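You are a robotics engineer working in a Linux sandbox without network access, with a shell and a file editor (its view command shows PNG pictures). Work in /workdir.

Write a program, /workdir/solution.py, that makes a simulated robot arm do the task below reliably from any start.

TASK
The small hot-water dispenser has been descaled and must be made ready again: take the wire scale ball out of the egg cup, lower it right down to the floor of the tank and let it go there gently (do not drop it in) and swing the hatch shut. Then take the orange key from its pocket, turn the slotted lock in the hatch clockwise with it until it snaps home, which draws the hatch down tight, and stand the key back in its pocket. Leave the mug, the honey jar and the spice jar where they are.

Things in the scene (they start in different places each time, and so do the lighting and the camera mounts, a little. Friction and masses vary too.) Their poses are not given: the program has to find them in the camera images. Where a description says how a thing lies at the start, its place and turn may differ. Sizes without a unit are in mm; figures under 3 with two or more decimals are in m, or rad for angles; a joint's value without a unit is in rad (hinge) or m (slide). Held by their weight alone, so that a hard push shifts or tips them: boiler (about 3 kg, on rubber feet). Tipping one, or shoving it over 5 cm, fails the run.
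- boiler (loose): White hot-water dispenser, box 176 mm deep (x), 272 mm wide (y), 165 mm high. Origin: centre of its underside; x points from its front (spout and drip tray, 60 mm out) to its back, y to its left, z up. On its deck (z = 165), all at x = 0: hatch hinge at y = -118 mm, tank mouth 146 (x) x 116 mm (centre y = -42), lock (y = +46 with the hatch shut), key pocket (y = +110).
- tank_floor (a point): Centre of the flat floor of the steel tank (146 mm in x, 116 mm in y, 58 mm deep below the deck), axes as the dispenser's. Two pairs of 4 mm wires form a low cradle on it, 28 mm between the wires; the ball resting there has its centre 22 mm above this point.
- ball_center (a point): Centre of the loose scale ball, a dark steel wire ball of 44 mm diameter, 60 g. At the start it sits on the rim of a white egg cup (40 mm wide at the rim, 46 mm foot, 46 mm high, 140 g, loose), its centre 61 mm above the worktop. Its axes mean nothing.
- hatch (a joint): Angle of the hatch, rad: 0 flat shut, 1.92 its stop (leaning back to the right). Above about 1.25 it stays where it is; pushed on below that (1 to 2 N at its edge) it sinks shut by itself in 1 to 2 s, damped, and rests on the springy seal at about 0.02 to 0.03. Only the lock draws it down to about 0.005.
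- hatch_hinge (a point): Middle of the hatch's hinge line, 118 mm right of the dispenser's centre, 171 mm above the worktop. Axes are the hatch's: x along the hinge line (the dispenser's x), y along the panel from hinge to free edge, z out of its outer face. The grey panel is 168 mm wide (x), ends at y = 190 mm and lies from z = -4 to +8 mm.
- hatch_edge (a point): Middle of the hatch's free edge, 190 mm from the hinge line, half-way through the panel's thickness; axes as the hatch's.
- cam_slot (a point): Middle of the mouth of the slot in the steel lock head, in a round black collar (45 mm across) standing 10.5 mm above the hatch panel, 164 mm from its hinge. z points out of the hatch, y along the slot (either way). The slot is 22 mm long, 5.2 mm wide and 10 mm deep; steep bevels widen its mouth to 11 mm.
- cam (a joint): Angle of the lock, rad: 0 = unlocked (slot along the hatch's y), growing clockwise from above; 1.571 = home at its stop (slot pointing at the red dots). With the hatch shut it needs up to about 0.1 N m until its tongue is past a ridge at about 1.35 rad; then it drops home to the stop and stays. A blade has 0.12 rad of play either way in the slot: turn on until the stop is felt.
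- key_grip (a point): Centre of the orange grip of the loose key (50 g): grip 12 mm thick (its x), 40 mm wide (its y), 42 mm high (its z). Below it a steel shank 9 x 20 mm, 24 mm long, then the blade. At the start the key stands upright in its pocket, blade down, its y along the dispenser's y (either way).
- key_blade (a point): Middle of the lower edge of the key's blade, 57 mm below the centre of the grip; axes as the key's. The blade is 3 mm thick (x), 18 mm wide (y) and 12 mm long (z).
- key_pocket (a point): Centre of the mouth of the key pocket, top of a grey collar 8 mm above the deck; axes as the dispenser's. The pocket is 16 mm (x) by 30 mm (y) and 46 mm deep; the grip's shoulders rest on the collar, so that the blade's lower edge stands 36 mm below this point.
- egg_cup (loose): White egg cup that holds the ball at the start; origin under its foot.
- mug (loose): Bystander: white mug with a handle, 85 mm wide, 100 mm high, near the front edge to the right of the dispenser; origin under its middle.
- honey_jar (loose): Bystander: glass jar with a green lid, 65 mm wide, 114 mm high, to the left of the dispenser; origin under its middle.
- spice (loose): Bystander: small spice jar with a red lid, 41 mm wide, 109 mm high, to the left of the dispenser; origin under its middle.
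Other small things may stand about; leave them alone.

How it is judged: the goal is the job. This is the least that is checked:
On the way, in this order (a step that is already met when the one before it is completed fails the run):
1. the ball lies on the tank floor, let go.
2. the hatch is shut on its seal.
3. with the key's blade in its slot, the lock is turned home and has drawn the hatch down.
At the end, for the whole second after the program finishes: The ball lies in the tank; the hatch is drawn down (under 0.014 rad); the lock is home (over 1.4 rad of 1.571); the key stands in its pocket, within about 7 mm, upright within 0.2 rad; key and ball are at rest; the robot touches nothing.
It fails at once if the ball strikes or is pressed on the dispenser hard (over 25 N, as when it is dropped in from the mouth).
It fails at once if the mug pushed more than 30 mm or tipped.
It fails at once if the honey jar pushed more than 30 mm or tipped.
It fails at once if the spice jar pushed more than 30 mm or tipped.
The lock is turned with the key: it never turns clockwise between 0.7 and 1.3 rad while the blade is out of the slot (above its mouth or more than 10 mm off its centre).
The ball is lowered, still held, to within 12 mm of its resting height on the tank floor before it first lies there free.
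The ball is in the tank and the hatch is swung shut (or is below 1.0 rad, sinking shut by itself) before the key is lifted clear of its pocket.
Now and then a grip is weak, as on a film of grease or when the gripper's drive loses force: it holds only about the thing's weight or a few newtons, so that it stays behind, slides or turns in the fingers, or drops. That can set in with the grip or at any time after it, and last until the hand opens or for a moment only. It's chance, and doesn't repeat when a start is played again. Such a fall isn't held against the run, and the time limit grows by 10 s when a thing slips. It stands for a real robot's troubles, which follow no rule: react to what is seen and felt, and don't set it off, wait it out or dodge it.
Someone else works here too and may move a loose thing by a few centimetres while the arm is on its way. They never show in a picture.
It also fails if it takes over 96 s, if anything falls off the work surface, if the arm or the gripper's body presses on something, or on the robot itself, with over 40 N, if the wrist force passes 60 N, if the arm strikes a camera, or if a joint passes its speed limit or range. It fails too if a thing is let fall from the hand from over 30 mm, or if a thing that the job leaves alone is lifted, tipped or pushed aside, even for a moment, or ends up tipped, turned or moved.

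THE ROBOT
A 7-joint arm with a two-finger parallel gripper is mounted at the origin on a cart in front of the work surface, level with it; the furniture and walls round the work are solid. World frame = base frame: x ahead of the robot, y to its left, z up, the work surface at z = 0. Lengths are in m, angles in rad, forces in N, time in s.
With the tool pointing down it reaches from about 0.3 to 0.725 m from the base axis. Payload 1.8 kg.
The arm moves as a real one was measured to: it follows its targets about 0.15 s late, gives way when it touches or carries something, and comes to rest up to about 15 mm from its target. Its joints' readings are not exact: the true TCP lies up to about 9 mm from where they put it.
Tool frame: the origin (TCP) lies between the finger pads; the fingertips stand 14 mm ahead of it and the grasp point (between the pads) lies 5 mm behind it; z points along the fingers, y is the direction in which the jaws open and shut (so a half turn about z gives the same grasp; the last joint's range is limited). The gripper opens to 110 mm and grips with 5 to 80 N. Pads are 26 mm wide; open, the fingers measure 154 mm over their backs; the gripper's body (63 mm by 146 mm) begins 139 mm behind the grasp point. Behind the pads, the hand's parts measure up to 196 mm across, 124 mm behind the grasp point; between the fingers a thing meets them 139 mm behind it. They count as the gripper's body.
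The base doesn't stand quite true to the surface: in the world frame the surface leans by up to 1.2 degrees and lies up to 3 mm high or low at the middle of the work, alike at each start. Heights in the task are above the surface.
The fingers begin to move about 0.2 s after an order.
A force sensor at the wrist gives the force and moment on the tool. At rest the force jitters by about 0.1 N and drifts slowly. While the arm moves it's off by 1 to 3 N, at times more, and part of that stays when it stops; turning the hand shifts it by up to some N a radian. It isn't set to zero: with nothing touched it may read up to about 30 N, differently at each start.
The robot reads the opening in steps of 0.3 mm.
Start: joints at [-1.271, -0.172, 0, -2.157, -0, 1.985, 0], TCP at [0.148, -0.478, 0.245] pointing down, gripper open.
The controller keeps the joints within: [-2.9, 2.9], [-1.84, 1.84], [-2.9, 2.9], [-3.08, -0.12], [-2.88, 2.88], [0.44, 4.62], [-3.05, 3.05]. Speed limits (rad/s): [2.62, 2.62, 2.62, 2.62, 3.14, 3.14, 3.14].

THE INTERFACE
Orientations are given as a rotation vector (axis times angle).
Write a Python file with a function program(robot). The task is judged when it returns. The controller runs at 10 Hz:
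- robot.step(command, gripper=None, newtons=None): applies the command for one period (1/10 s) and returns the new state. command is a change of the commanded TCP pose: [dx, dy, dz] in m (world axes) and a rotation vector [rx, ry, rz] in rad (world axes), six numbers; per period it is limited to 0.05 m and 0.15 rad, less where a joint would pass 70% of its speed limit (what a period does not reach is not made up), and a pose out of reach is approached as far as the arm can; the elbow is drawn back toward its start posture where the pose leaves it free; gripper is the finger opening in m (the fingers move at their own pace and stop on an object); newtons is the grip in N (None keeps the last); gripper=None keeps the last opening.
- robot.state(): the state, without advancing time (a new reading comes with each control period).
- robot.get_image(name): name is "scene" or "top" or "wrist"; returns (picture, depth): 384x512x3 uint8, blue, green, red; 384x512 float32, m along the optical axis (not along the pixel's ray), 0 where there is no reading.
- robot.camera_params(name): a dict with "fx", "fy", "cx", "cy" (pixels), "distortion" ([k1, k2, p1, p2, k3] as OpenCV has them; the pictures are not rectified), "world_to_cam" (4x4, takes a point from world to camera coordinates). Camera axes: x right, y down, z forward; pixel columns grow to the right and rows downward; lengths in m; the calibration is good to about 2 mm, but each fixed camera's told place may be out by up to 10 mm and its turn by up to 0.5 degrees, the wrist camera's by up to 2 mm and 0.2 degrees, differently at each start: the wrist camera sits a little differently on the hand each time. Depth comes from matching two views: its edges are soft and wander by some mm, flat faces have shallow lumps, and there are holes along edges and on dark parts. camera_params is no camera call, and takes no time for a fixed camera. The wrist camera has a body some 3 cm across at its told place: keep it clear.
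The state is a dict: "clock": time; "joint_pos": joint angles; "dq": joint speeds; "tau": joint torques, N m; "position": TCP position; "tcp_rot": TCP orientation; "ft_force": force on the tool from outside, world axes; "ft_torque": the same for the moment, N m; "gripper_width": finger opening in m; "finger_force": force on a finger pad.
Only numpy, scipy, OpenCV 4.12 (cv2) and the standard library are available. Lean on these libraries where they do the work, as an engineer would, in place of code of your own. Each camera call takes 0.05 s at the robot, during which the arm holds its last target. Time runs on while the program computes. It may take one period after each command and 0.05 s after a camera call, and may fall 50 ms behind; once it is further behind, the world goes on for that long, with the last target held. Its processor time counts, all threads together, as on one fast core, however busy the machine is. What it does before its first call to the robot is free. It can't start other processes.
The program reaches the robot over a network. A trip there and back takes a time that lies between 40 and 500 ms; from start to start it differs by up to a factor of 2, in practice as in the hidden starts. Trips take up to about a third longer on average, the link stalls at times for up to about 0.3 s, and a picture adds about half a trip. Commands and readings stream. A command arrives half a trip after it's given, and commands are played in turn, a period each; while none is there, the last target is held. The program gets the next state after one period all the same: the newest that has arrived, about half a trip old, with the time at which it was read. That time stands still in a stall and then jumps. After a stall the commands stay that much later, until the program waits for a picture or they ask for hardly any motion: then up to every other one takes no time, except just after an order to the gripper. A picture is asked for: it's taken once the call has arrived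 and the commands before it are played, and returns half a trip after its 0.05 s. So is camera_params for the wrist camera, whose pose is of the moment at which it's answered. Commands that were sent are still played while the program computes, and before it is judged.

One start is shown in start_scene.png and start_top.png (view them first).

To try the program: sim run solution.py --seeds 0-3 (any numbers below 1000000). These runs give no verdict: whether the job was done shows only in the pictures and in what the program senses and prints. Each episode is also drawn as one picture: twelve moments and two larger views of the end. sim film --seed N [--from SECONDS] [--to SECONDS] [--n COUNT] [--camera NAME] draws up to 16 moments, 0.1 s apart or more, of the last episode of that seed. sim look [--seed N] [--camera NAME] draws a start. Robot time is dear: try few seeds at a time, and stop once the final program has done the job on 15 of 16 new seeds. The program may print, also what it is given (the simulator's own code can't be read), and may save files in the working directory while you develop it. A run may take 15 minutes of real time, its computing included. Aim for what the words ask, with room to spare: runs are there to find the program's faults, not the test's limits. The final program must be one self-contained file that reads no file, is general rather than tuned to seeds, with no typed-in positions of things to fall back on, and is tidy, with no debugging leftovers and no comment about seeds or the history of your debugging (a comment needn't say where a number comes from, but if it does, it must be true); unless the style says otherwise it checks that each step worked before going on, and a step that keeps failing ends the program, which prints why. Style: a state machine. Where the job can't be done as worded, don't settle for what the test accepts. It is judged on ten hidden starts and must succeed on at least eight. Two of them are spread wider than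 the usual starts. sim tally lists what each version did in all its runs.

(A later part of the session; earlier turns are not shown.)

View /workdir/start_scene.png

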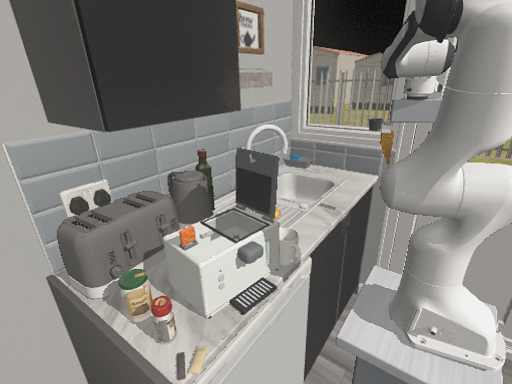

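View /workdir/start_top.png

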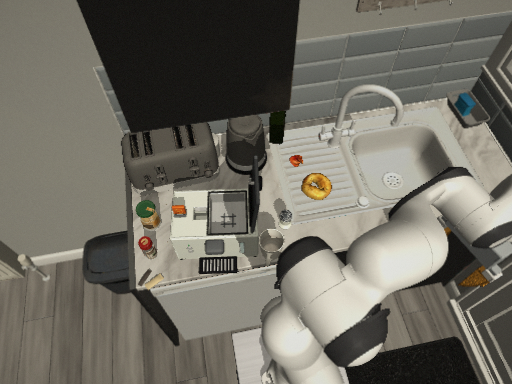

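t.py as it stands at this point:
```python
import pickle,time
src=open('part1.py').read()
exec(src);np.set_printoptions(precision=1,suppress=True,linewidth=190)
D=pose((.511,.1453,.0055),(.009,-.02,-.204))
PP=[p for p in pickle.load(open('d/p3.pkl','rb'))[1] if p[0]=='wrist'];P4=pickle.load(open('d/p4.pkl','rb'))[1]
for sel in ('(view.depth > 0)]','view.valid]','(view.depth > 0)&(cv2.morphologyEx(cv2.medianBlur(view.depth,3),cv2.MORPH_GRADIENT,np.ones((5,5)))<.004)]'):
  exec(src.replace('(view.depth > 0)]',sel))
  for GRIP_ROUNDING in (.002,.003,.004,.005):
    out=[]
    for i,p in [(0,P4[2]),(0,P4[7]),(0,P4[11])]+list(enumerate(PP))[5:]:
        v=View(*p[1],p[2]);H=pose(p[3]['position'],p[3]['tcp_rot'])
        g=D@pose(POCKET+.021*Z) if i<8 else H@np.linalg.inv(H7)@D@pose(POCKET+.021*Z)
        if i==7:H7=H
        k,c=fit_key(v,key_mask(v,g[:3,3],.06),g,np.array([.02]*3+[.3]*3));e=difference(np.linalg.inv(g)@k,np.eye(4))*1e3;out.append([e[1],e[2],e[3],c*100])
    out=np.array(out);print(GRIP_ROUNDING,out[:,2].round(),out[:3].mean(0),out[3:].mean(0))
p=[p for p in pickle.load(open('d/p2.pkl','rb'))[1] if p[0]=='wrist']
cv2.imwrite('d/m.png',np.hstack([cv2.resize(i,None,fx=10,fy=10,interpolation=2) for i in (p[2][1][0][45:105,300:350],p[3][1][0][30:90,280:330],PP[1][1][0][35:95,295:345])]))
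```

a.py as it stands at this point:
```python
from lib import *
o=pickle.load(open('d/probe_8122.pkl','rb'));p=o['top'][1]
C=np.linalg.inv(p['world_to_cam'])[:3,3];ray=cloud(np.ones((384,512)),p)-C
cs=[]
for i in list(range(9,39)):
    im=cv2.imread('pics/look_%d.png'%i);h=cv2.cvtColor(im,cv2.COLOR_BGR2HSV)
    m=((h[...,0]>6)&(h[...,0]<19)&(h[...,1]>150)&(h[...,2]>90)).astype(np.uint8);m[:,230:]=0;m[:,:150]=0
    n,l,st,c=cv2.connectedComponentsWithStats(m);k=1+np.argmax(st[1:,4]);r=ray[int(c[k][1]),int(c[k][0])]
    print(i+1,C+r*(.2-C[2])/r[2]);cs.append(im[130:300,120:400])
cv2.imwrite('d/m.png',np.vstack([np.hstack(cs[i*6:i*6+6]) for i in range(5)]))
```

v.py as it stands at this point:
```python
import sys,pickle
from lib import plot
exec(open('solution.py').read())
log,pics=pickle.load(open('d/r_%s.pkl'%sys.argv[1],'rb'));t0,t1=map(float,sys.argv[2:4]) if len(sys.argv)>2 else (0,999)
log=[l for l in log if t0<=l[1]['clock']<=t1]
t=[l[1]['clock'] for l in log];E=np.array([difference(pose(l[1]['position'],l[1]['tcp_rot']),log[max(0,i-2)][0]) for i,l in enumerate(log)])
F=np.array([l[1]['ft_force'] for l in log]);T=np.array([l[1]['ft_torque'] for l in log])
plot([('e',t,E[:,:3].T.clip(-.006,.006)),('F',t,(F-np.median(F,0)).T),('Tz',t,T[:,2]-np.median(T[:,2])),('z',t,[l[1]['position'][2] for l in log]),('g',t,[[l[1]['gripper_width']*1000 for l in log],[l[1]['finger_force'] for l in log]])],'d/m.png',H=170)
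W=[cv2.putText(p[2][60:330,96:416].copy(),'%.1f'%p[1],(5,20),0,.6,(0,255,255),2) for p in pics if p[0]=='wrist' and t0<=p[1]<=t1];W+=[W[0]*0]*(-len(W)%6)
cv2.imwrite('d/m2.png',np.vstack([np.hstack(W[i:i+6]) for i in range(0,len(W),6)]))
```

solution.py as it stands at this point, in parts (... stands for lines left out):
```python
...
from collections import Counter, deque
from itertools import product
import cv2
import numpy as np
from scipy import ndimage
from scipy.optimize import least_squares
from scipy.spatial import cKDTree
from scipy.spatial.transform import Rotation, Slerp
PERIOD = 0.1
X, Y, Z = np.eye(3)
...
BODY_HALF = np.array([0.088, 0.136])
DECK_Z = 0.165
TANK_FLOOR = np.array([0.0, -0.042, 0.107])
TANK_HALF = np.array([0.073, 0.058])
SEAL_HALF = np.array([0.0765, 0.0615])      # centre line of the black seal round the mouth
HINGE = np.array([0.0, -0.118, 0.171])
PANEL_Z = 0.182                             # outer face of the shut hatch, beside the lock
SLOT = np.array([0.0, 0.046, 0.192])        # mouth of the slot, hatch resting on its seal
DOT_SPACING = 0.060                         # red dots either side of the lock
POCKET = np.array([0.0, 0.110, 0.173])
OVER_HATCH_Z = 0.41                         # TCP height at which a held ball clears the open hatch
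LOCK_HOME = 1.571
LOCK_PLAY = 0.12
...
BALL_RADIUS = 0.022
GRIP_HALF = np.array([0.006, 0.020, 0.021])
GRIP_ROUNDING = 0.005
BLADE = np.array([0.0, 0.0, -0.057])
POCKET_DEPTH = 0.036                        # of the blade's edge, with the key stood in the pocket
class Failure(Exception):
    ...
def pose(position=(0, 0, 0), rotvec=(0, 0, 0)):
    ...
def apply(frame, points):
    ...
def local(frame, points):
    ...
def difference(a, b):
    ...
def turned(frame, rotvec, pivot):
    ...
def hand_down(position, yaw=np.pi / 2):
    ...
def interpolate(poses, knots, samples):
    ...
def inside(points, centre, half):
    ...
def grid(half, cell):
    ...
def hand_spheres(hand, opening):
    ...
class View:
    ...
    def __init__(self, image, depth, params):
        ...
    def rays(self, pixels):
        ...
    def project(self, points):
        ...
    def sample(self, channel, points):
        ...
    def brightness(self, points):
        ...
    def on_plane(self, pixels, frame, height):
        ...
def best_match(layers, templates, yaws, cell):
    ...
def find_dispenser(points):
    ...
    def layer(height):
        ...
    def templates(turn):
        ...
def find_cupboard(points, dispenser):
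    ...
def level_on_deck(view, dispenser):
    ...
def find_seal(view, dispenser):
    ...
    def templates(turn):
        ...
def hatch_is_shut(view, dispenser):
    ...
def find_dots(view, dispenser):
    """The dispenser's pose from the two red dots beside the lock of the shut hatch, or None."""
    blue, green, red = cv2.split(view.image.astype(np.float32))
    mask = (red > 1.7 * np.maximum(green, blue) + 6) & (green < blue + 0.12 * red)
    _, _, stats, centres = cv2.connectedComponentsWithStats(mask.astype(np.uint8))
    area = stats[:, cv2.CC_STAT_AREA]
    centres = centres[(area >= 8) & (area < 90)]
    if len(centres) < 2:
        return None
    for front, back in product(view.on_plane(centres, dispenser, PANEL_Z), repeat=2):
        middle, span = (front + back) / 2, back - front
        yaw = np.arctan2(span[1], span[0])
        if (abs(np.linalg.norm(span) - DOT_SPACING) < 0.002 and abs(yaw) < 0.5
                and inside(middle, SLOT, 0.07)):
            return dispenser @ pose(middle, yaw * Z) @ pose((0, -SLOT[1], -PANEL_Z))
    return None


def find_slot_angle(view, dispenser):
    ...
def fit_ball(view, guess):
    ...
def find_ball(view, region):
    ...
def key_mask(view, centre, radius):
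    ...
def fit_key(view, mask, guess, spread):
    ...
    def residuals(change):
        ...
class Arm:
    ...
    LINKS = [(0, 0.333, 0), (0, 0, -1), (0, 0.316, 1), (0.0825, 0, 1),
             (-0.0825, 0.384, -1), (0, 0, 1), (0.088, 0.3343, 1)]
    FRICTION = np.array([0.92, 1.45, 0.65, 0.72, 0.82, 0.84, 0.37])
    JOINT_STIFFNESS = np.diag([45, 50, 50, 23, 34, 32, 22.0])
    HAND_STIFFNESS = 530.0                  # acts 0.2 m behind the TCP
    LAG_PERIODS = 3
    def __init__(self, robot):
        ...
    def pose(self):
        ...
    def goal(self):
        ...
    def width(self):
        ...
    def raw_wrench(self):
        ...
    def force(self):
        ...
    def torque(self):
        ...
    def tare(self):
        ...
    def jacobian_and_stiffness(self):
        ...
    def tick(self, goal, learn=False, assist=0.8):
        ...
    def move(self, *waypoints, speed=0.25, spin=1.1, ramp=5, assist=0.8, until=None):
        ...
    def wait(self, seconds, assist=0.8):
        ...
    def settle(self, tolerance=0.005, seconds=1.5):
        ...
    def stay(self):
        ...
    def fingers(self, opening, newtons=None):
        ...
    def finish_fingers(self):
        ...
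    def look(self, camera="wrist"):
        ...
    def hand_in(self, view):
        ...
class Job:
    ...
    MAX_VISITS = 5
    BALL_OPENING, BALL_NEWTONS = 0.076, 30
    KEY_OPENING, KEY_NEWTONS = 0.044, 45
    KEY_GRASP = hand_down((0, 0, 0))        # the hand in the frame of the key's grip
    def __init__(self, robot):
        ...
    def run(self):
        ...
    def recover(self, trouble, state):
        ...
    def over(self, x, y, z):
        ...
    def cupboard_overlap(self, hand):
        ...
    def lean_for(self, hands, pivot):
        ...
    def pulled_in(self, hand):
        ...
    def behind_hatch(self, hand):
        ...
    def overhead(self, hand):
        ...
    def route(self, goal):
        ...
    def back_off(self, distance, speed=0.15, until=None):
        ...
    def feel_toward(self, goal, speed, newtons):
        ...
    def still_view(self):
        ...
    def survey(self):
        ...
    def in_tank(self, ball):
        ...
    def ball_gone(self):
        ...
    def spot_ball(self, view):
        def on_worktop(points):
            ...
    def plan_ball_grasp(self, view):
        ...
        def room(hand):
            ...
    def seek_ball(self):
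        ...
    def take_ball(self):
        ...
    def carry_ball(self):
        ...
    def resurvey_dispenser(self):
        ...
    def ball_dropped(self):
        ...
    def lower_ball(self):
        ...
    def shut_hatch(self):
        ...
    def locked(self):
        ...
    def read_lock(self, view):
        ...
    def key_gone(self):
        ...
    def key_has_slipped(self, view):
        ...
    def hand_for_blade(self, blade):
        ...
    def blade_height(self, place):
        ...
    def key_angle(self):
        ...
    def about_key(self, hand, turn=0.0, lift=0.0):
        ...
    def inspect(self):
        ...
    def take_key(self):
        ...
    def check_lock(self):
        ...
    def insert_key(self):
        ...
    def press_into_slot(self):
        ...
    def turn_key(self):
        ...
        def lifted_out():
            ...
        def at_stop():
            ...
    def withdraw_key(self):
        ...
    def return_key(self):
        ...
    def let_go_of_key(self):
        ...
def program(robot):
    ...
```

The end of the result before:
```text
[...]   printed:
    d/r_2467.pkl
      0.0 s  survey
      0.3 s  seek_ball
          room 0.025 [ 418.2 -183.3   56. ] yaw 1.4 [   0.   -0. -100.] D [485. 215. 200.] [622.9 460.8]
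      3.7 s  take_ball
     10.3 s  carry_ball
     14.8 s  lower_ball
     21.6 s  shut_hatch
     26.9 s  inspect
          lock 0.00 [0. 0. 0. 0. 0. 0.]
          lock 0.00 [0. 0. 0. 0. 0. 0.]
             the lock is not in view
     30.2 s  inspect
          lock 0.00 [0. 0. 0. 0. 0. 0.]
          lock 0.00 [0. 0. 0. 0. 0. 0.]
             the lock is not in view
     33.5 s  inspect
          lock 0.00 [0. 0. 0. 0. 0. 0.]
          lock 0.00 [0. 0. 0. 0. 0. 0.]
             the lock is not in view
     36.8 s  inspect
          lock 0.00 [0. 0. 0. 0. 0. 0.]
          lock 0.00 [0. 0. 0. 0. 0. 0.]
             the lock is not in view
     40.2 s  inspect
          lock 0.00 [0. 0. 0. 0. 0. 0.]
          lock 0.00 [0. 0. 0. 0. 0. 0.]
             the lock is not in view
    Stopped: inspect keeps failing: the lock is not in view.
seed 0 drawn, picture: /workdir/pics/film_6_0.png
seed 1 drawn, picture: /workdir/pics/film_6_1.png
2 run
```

```bash
cd /workdir; python3 v.py 2467 0 31; cp d/m2.png d/m3.png; python3 v.py 8122
```

View /workdir/d/m.png

View /workdir/d/m2.png

View /workdir/d/m3.png

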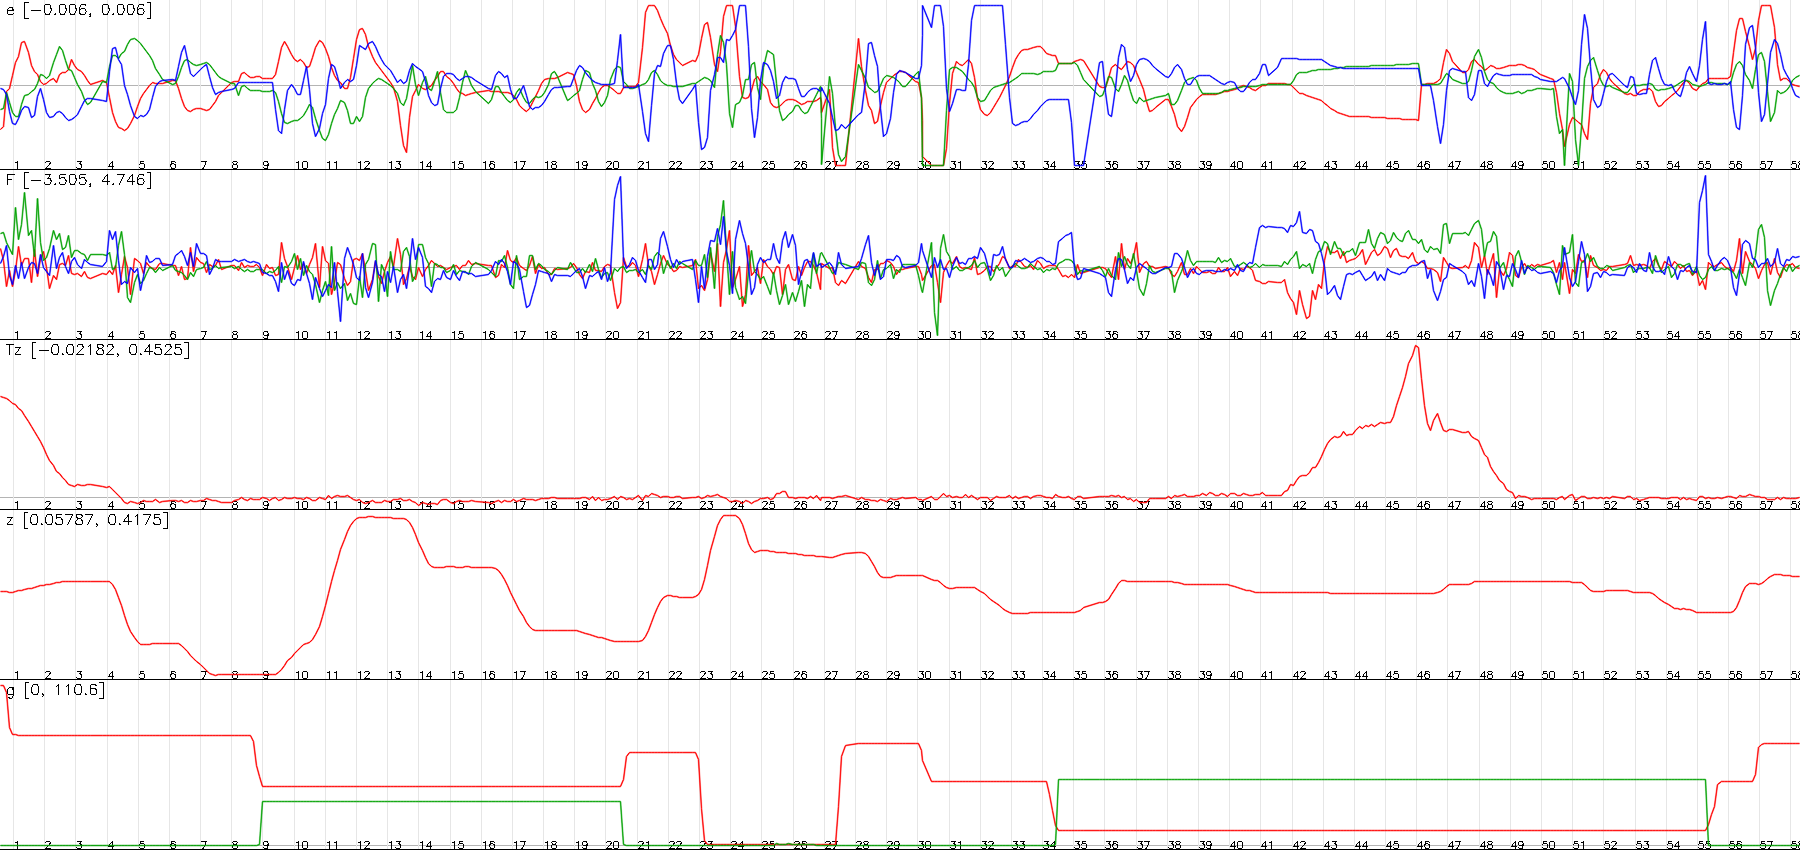

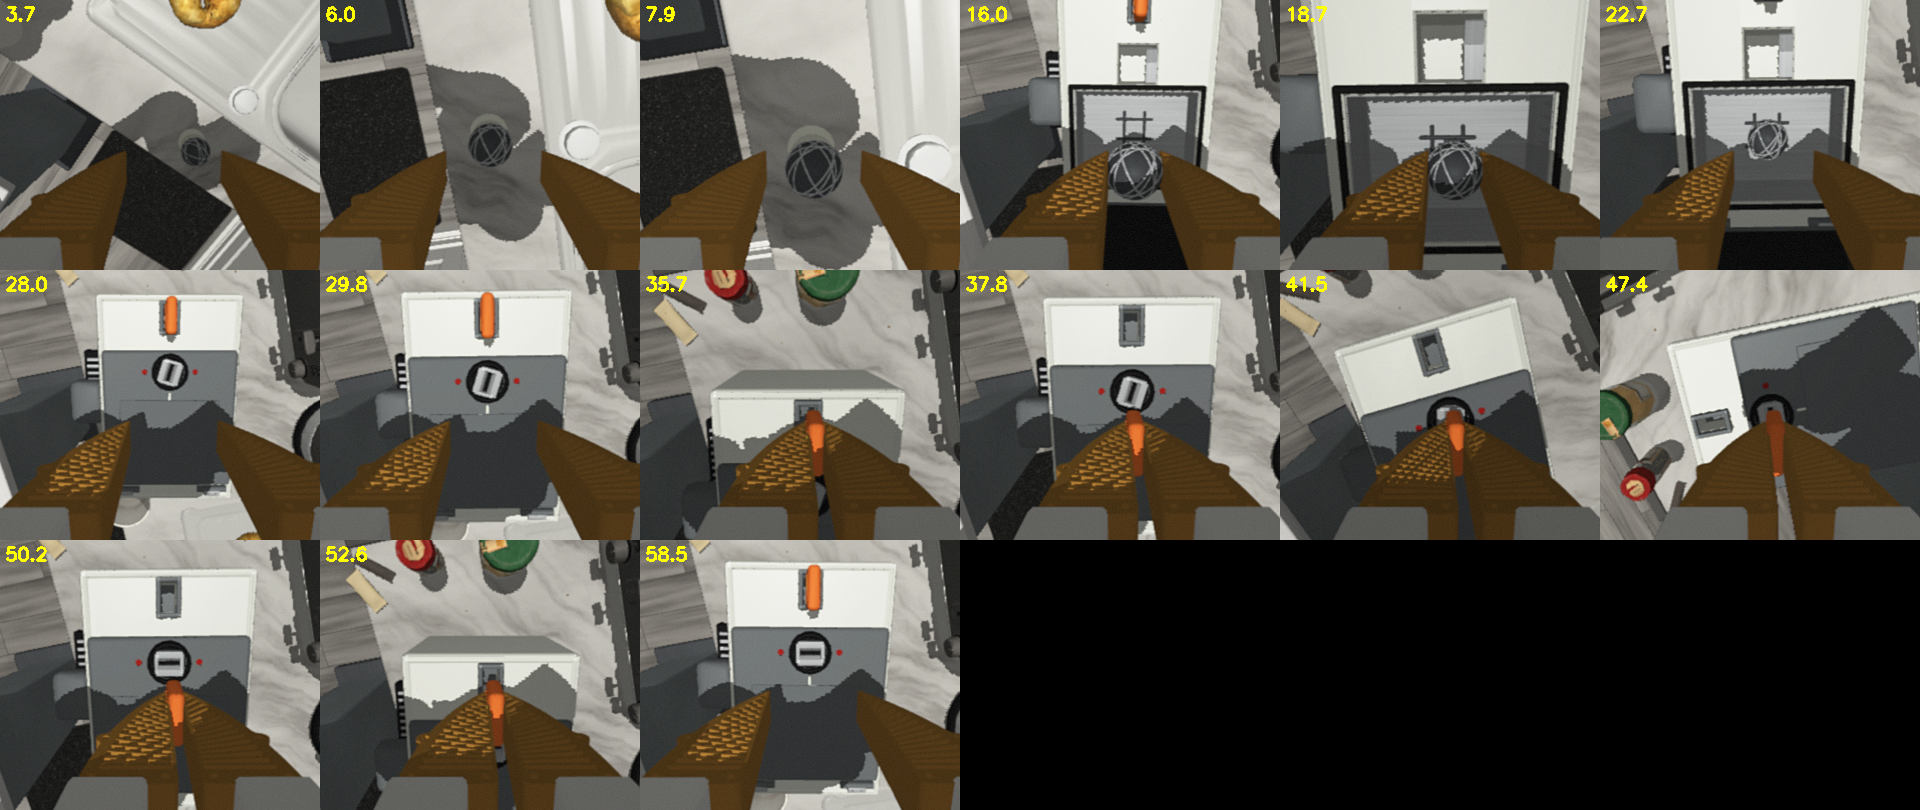

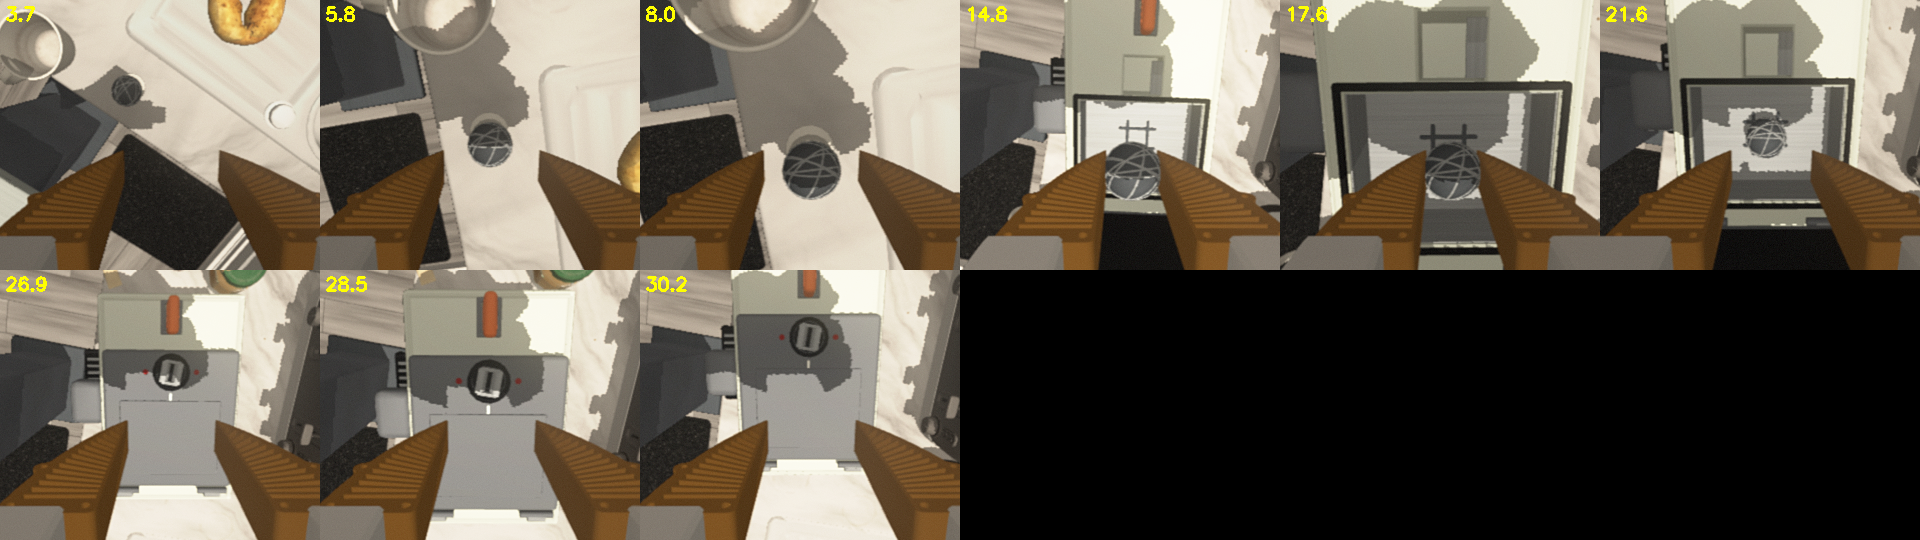

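```bash
cd /workdir; for s in $(seq 10 39); do sim look --seed $s --camera wrist; done | tail -1; cat > t.py <<'E'
import pickle,glob
exec(open('solution.py').read());np.set_printoptions(precision=1,suppress=True,linewidth=190)
ims=[cv2.imread('pics/look_%d.png'%i) for i in range(39,69)]
for im in ims:
    h=cv2.cvtColor(im,cv2.COLOR_BGR2HSV);f=np.vstack([h[250:290,130:165].reshape(-1,3),h[255:290,385:420].reshape(-1,3)]);print(np.percentile(f,(3,50,97),axis=0).T.ravel())
cv2.imwrite('d/m.png',np.vstack([np.hstack([cv2.resize(i,(300,225),interpolation=3) for i in ims[k*6:k*6+6]]) for k in range(5)]))
for f in ('2467','8122'):
    p=[p for p in pickle.load(open('d/r_%s.pkl'%f,'rb'))[1] if p[0]=='wrist'][7];v=View(*p[2:5]);D=p[5]
    for q in ((.03,.046,.182),(0,.11,.215),SLOT):
        u,w=v.project(apply(D,q)).round().astype(int);print(v.image[w,u-9:u+10].T,v.hue[w,u-9:u+10],v.saturation[w,u-9:u+10],sep='\n')
    print(find_dots(v,D))
E
python3 t.py
```

View /workdir/d/m.png

```text
picture: /workdir/pics/look_68.png
[ 16.   17.   17.  175.  182.  190.   98.  120.  186.6]
[ 15.  16.  17. 172. 182. 191.  70. 105. 147.]
[ 16.  17.  19. 169. 180. 191.  64.  82. 144.]
[ 16.   17.   18.  160.  170.  180.   93.  100.  116.3]
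[ 15.  16.  17. 154. 174. 183.  87. 105. 187.]
[ 15.  17.  18. 153. 173. 186.  59.  91. 214.]
[ 15.  17.  18. 143. 167. 180.  60.  81. 178.]
[ 15.  16.  17. 173. 185. 195.  73.  98. 146.]
[ 16.   17.   17.  171.  180.  189.   85.7  98.  114. ]
[ 15.   17.   18.  140.  165.  189.   70.   99.  139.3]
[ 17.  17.  18. 167. 174. 181.  87. 185. 231.]
[ 16.   17.   19.  169.  180.  193.   58.7 110.  239. ]
[ 15.  17.  18. 170. 185. 199.  56.  84. 132.]
[ 15.   16.   17.  174.7 183.  190.   83.  115.  153. ]
[ 15.   17.   19.  162.  184.  209.3  41.   58.  174.3]
[ 16.  17.  18. 174. 183. 191.  63. 120. 217.]
[ 16.  17.  18. 169. 180. 191.  66.  99. 139.]
[ 16.   17.   18.  171.  181.  192.   67.7 106.  209. ]
[ 16.   18.   19.  168.7 179.  191.   66.   89.  205. ]
[ 16.   17.   17.  174.  182.  190.3  83.  106.  141. ]
[ 16.  18.  19. 169. 176. 185.  69. 164. 232.]
[ 15.   17.   18.  169.  183.  198.3  56.   78.  209. ]
[ 16.  17.  19. 165. 183. 206.  44.  66. 119.]
[ 16.   18.   19.  168.  180.  195.3  51.  118.  215. ]
[ 15.  16.  17. 175. 186. 197.  68.  96. 193.]
[ 15.  16.  17. 168. 183. 196.  59.  86. 124.]
[ 15.   16.   18.  169.  184.  198.   62.   85.  195.3]
[ 16.  17.  18. 170. 182. 196.  59.  86. 149.]
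[ 15.  17.  18. 147. 173. 185.  55.  80. 133.]
[ 16.   17.   18.  171.  184.  195.   64.   93.  159.3]
[[ 37  41  44  55  71  80  83  72  58  42  41  43  43  47  66  79  83  85  82]
 [ 42  44  47  61  78  86  90  77  63  49  47  49  48  52  72  86  88  91  88]
 [ 43  46  49  63  80  87  91  87 100 107 108 109 109 107 100  90  89  93  91]]
[25 18 18 23 23 26 26 10  4  3  3  3  2  3  5 19 25 23 20]
[ 36  28  26  32  29  21  22  44 107 155 158 154 154 143  87  31  17  22  25]
[[ 83  73  56  52  49  52  54  56  53  58  54  57  58  54  53  55  66  77  86]
 [ 91  90  79  82  84  87  91  93  92  96  93  96  95  88  88  85  83  86  91]
 [ 96 116 133 144 151 158 167 171 171 172 171 174 171 164 160 148 119  93  93]]
[18 12  9 10 10 10 10 10 10 10 10 10 10  9 10 10 10 17 21]
[ 35  95 148 163 172 171 173 171 176 169 174 171 169 171 171 160 114  44  19]
[[106 106 105 103  94  86  80  58  40  34  37  51  77  89  94  99 104 106 107]
 [114 114 113 111 102  94  86  64  44  36  41  54  82  96 100 104 110 115 116]
 [116 118 113 114 104  95  89  67  44  37  43  56  86  96 101 109 113 115 120]]
[24 20 30 22 24 27 20 20 30 20 20 18 17 30 26 15 20 30 21]
[22 26 18 25 25 24 26 34 23 21 36 23 27 19 18 23 20 20 28]
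None
[[ 41  88 115 120 115  97  60  32  26  27  43  84 114 119 120 116 115 118 114]
 [ 40  88 118 121 116  98  64  36  30  29  46  86 116 119 121 117 116 117 114]
 [ 39  84 111 115 113 129 147 158 164 160 143 122 117 113 116 113 113 111 111]]
[105  90  77  85  80   1   1   1   1   0   1   2  20  90  84  83  80  94  90]
[ 12  12  15  13   7  63 151 203 215 212 178  79   7  13  11   9   7  15   7]
[[ 42  51  61  61  60  62  61  60  55  54  47  39  67 105 128 116 130 201 238]
 [ 99 116 131 135 137 139 136 131 127 122 111  92  93 113 126 116 133 213 243]
 [205 230 237 241 241 241 241 239 236 232 223 191 149 120 120 111 132 210 243]]
[10 11 12 12 13 13 13 12 12 11 11 10 10 16 98 90 40 38 30]
[203 198 189 190 192 189 190 191 196 196 201 203 140  32  16  11   6  14   5]
[[181 162 134 115  82  33  23  26  49  99 133 143 148 173 190 190 192 190 187]
 [183 161 136 117  80  33  19  25  52  97 133 143 148 172 189 189 192 189 188]
 [180 161 134 114  81  36  23  26  52  96 132 142 146 171 188 189 190 187 184]]
[ 70 120  60  70 135   0 150 150  30 110  90  90  90 105 105 120  90 100  83]
[ 4  2  4  7  6 21 44 10 15  8  2  2  3  3  3  1  3  4  5]
[[ 1.   0.2 -0.   0.5]
 [-0.2  1.  -0.   0.1]
 [ 0.   0.   1.   0. ]
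 [ 0.   0.   0.   1. ]]
```

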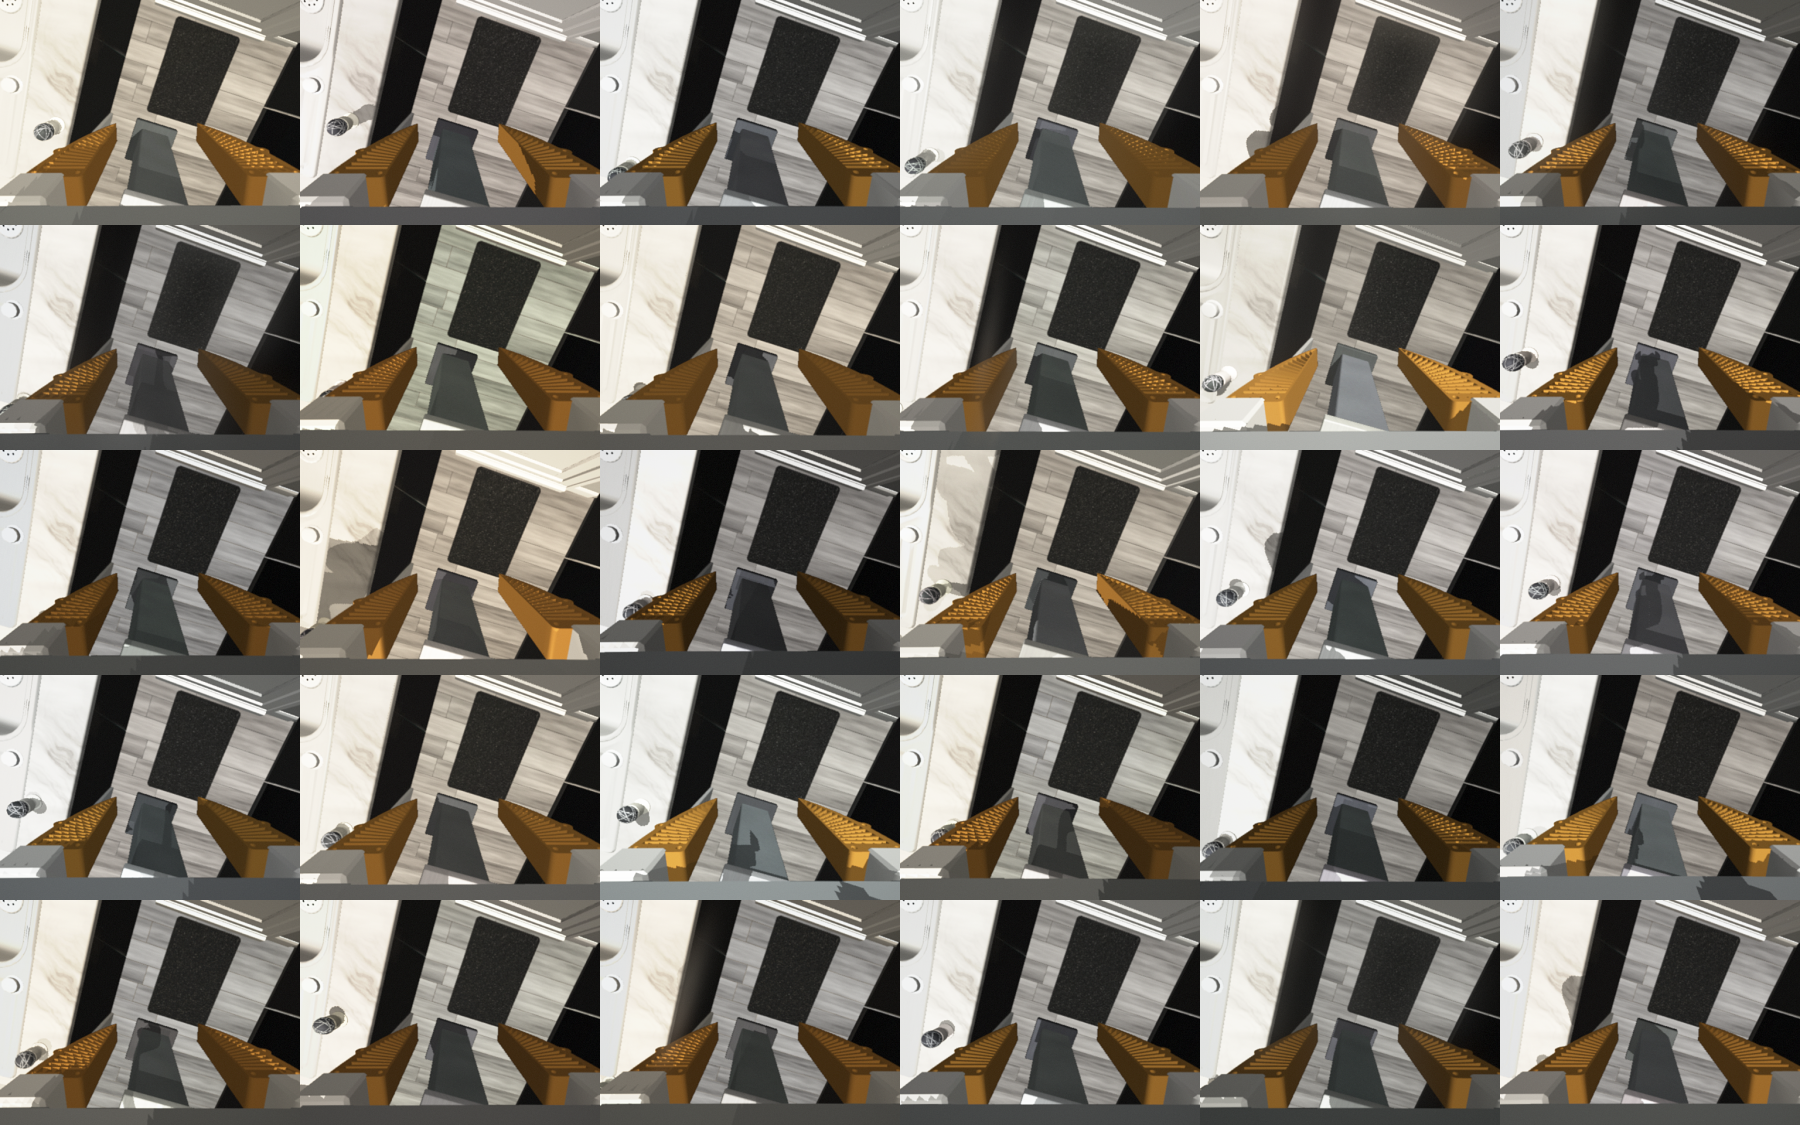

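```bash
cd /workdir; cat > t.py <<'E'
import pickle,glob
exec(open('solution.py').read().replace("        yaw = np.arctan2(span[1], span[0])\n","        yaw = np.arctan2(span[1], span[0])\n        if abs(span[0]-.06)<.01 and inside(middle,SLOT,.03): print(middle*1e3,span*1e3,area[(area>7)][1:])\n"));np.set_printoptions(precision=1,suppress=True,linewidth=190)
for f in ('2467','8122'):
  for p in [p for p in pickle.load(open('d/r_%s.pkl'%f,'rb'))[1] if p[0]=='wrist'][6:10]:
    v=View(*p[2:5]);D=level_on_deck(v,p[5]);print(f,difference(D,p[5])*1e3);d=find_dots(v,D);print(d is not None and find_slot_angle(v,d))
    P=local(D,v.points[v.valid]);print('   worktop',np.median(P[(abs(P[:,2])<.01)&inside(P,(0,.1),.2),2])*1e3)
E
python3 t.py
```

```text
2467 [-1.4 -0.7 -0.1 -4.2  8.2 -0. ]
[  6.1  48.1 182. ] [62.2 -0.   0. ] [568  15  10]
False
   worktop -0.27910355309414925
2467 [-0.2 -0.1  0.  -0.5  1.3  0. ]
[  0.2  46.1 182. ] [62.5 -0.3  0. ] [731  24  19]
False
   worktop -0.41430534317801454
2467 [ 0.  -0.4  0.5 -2.6 -0.2 -0.1]
[  1.5  45.9 182. ] [62.2  0.2  0. ] [229  18  15]
False
   worktop -0.6521165381921084
2467 [-0.1  0.1 -0.2  0.3  0.5  0. ]
[  0.2  46.6 182. ] [62.3  0.   0. ] [711  23  17]
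False
   worktop -0.4328214633361348
8122 [-1.2 -0.2  0.4 -1.4  7.1  0. ]
[  4.2  48.8 182. ] [61.8  0.6  0. ] [463  21  19]
0.2846582276698013
   worktop 1.0232679820649324
8122 [ 0.2  0.1 -0.3  0.4 -1.   0. ]
[ -1.8  46.9 182. ] [61.7  0.8  0. ] [397  28  28]
0.2856884039862357
   worktop 0.9136540157456656
8122 [-0.2  0.8  0.6  4.9  0.9  0.1]
False
   worktop 0.6437693368866247
8122 [ 0.3  0.1 -0.1  0.9 -1.6  0. ]
[  0.7  46.3 182. ] [61.9  0.   0. ] [456  28  29]
0.2801881034859708
   worktop 0.9147385868618158
```

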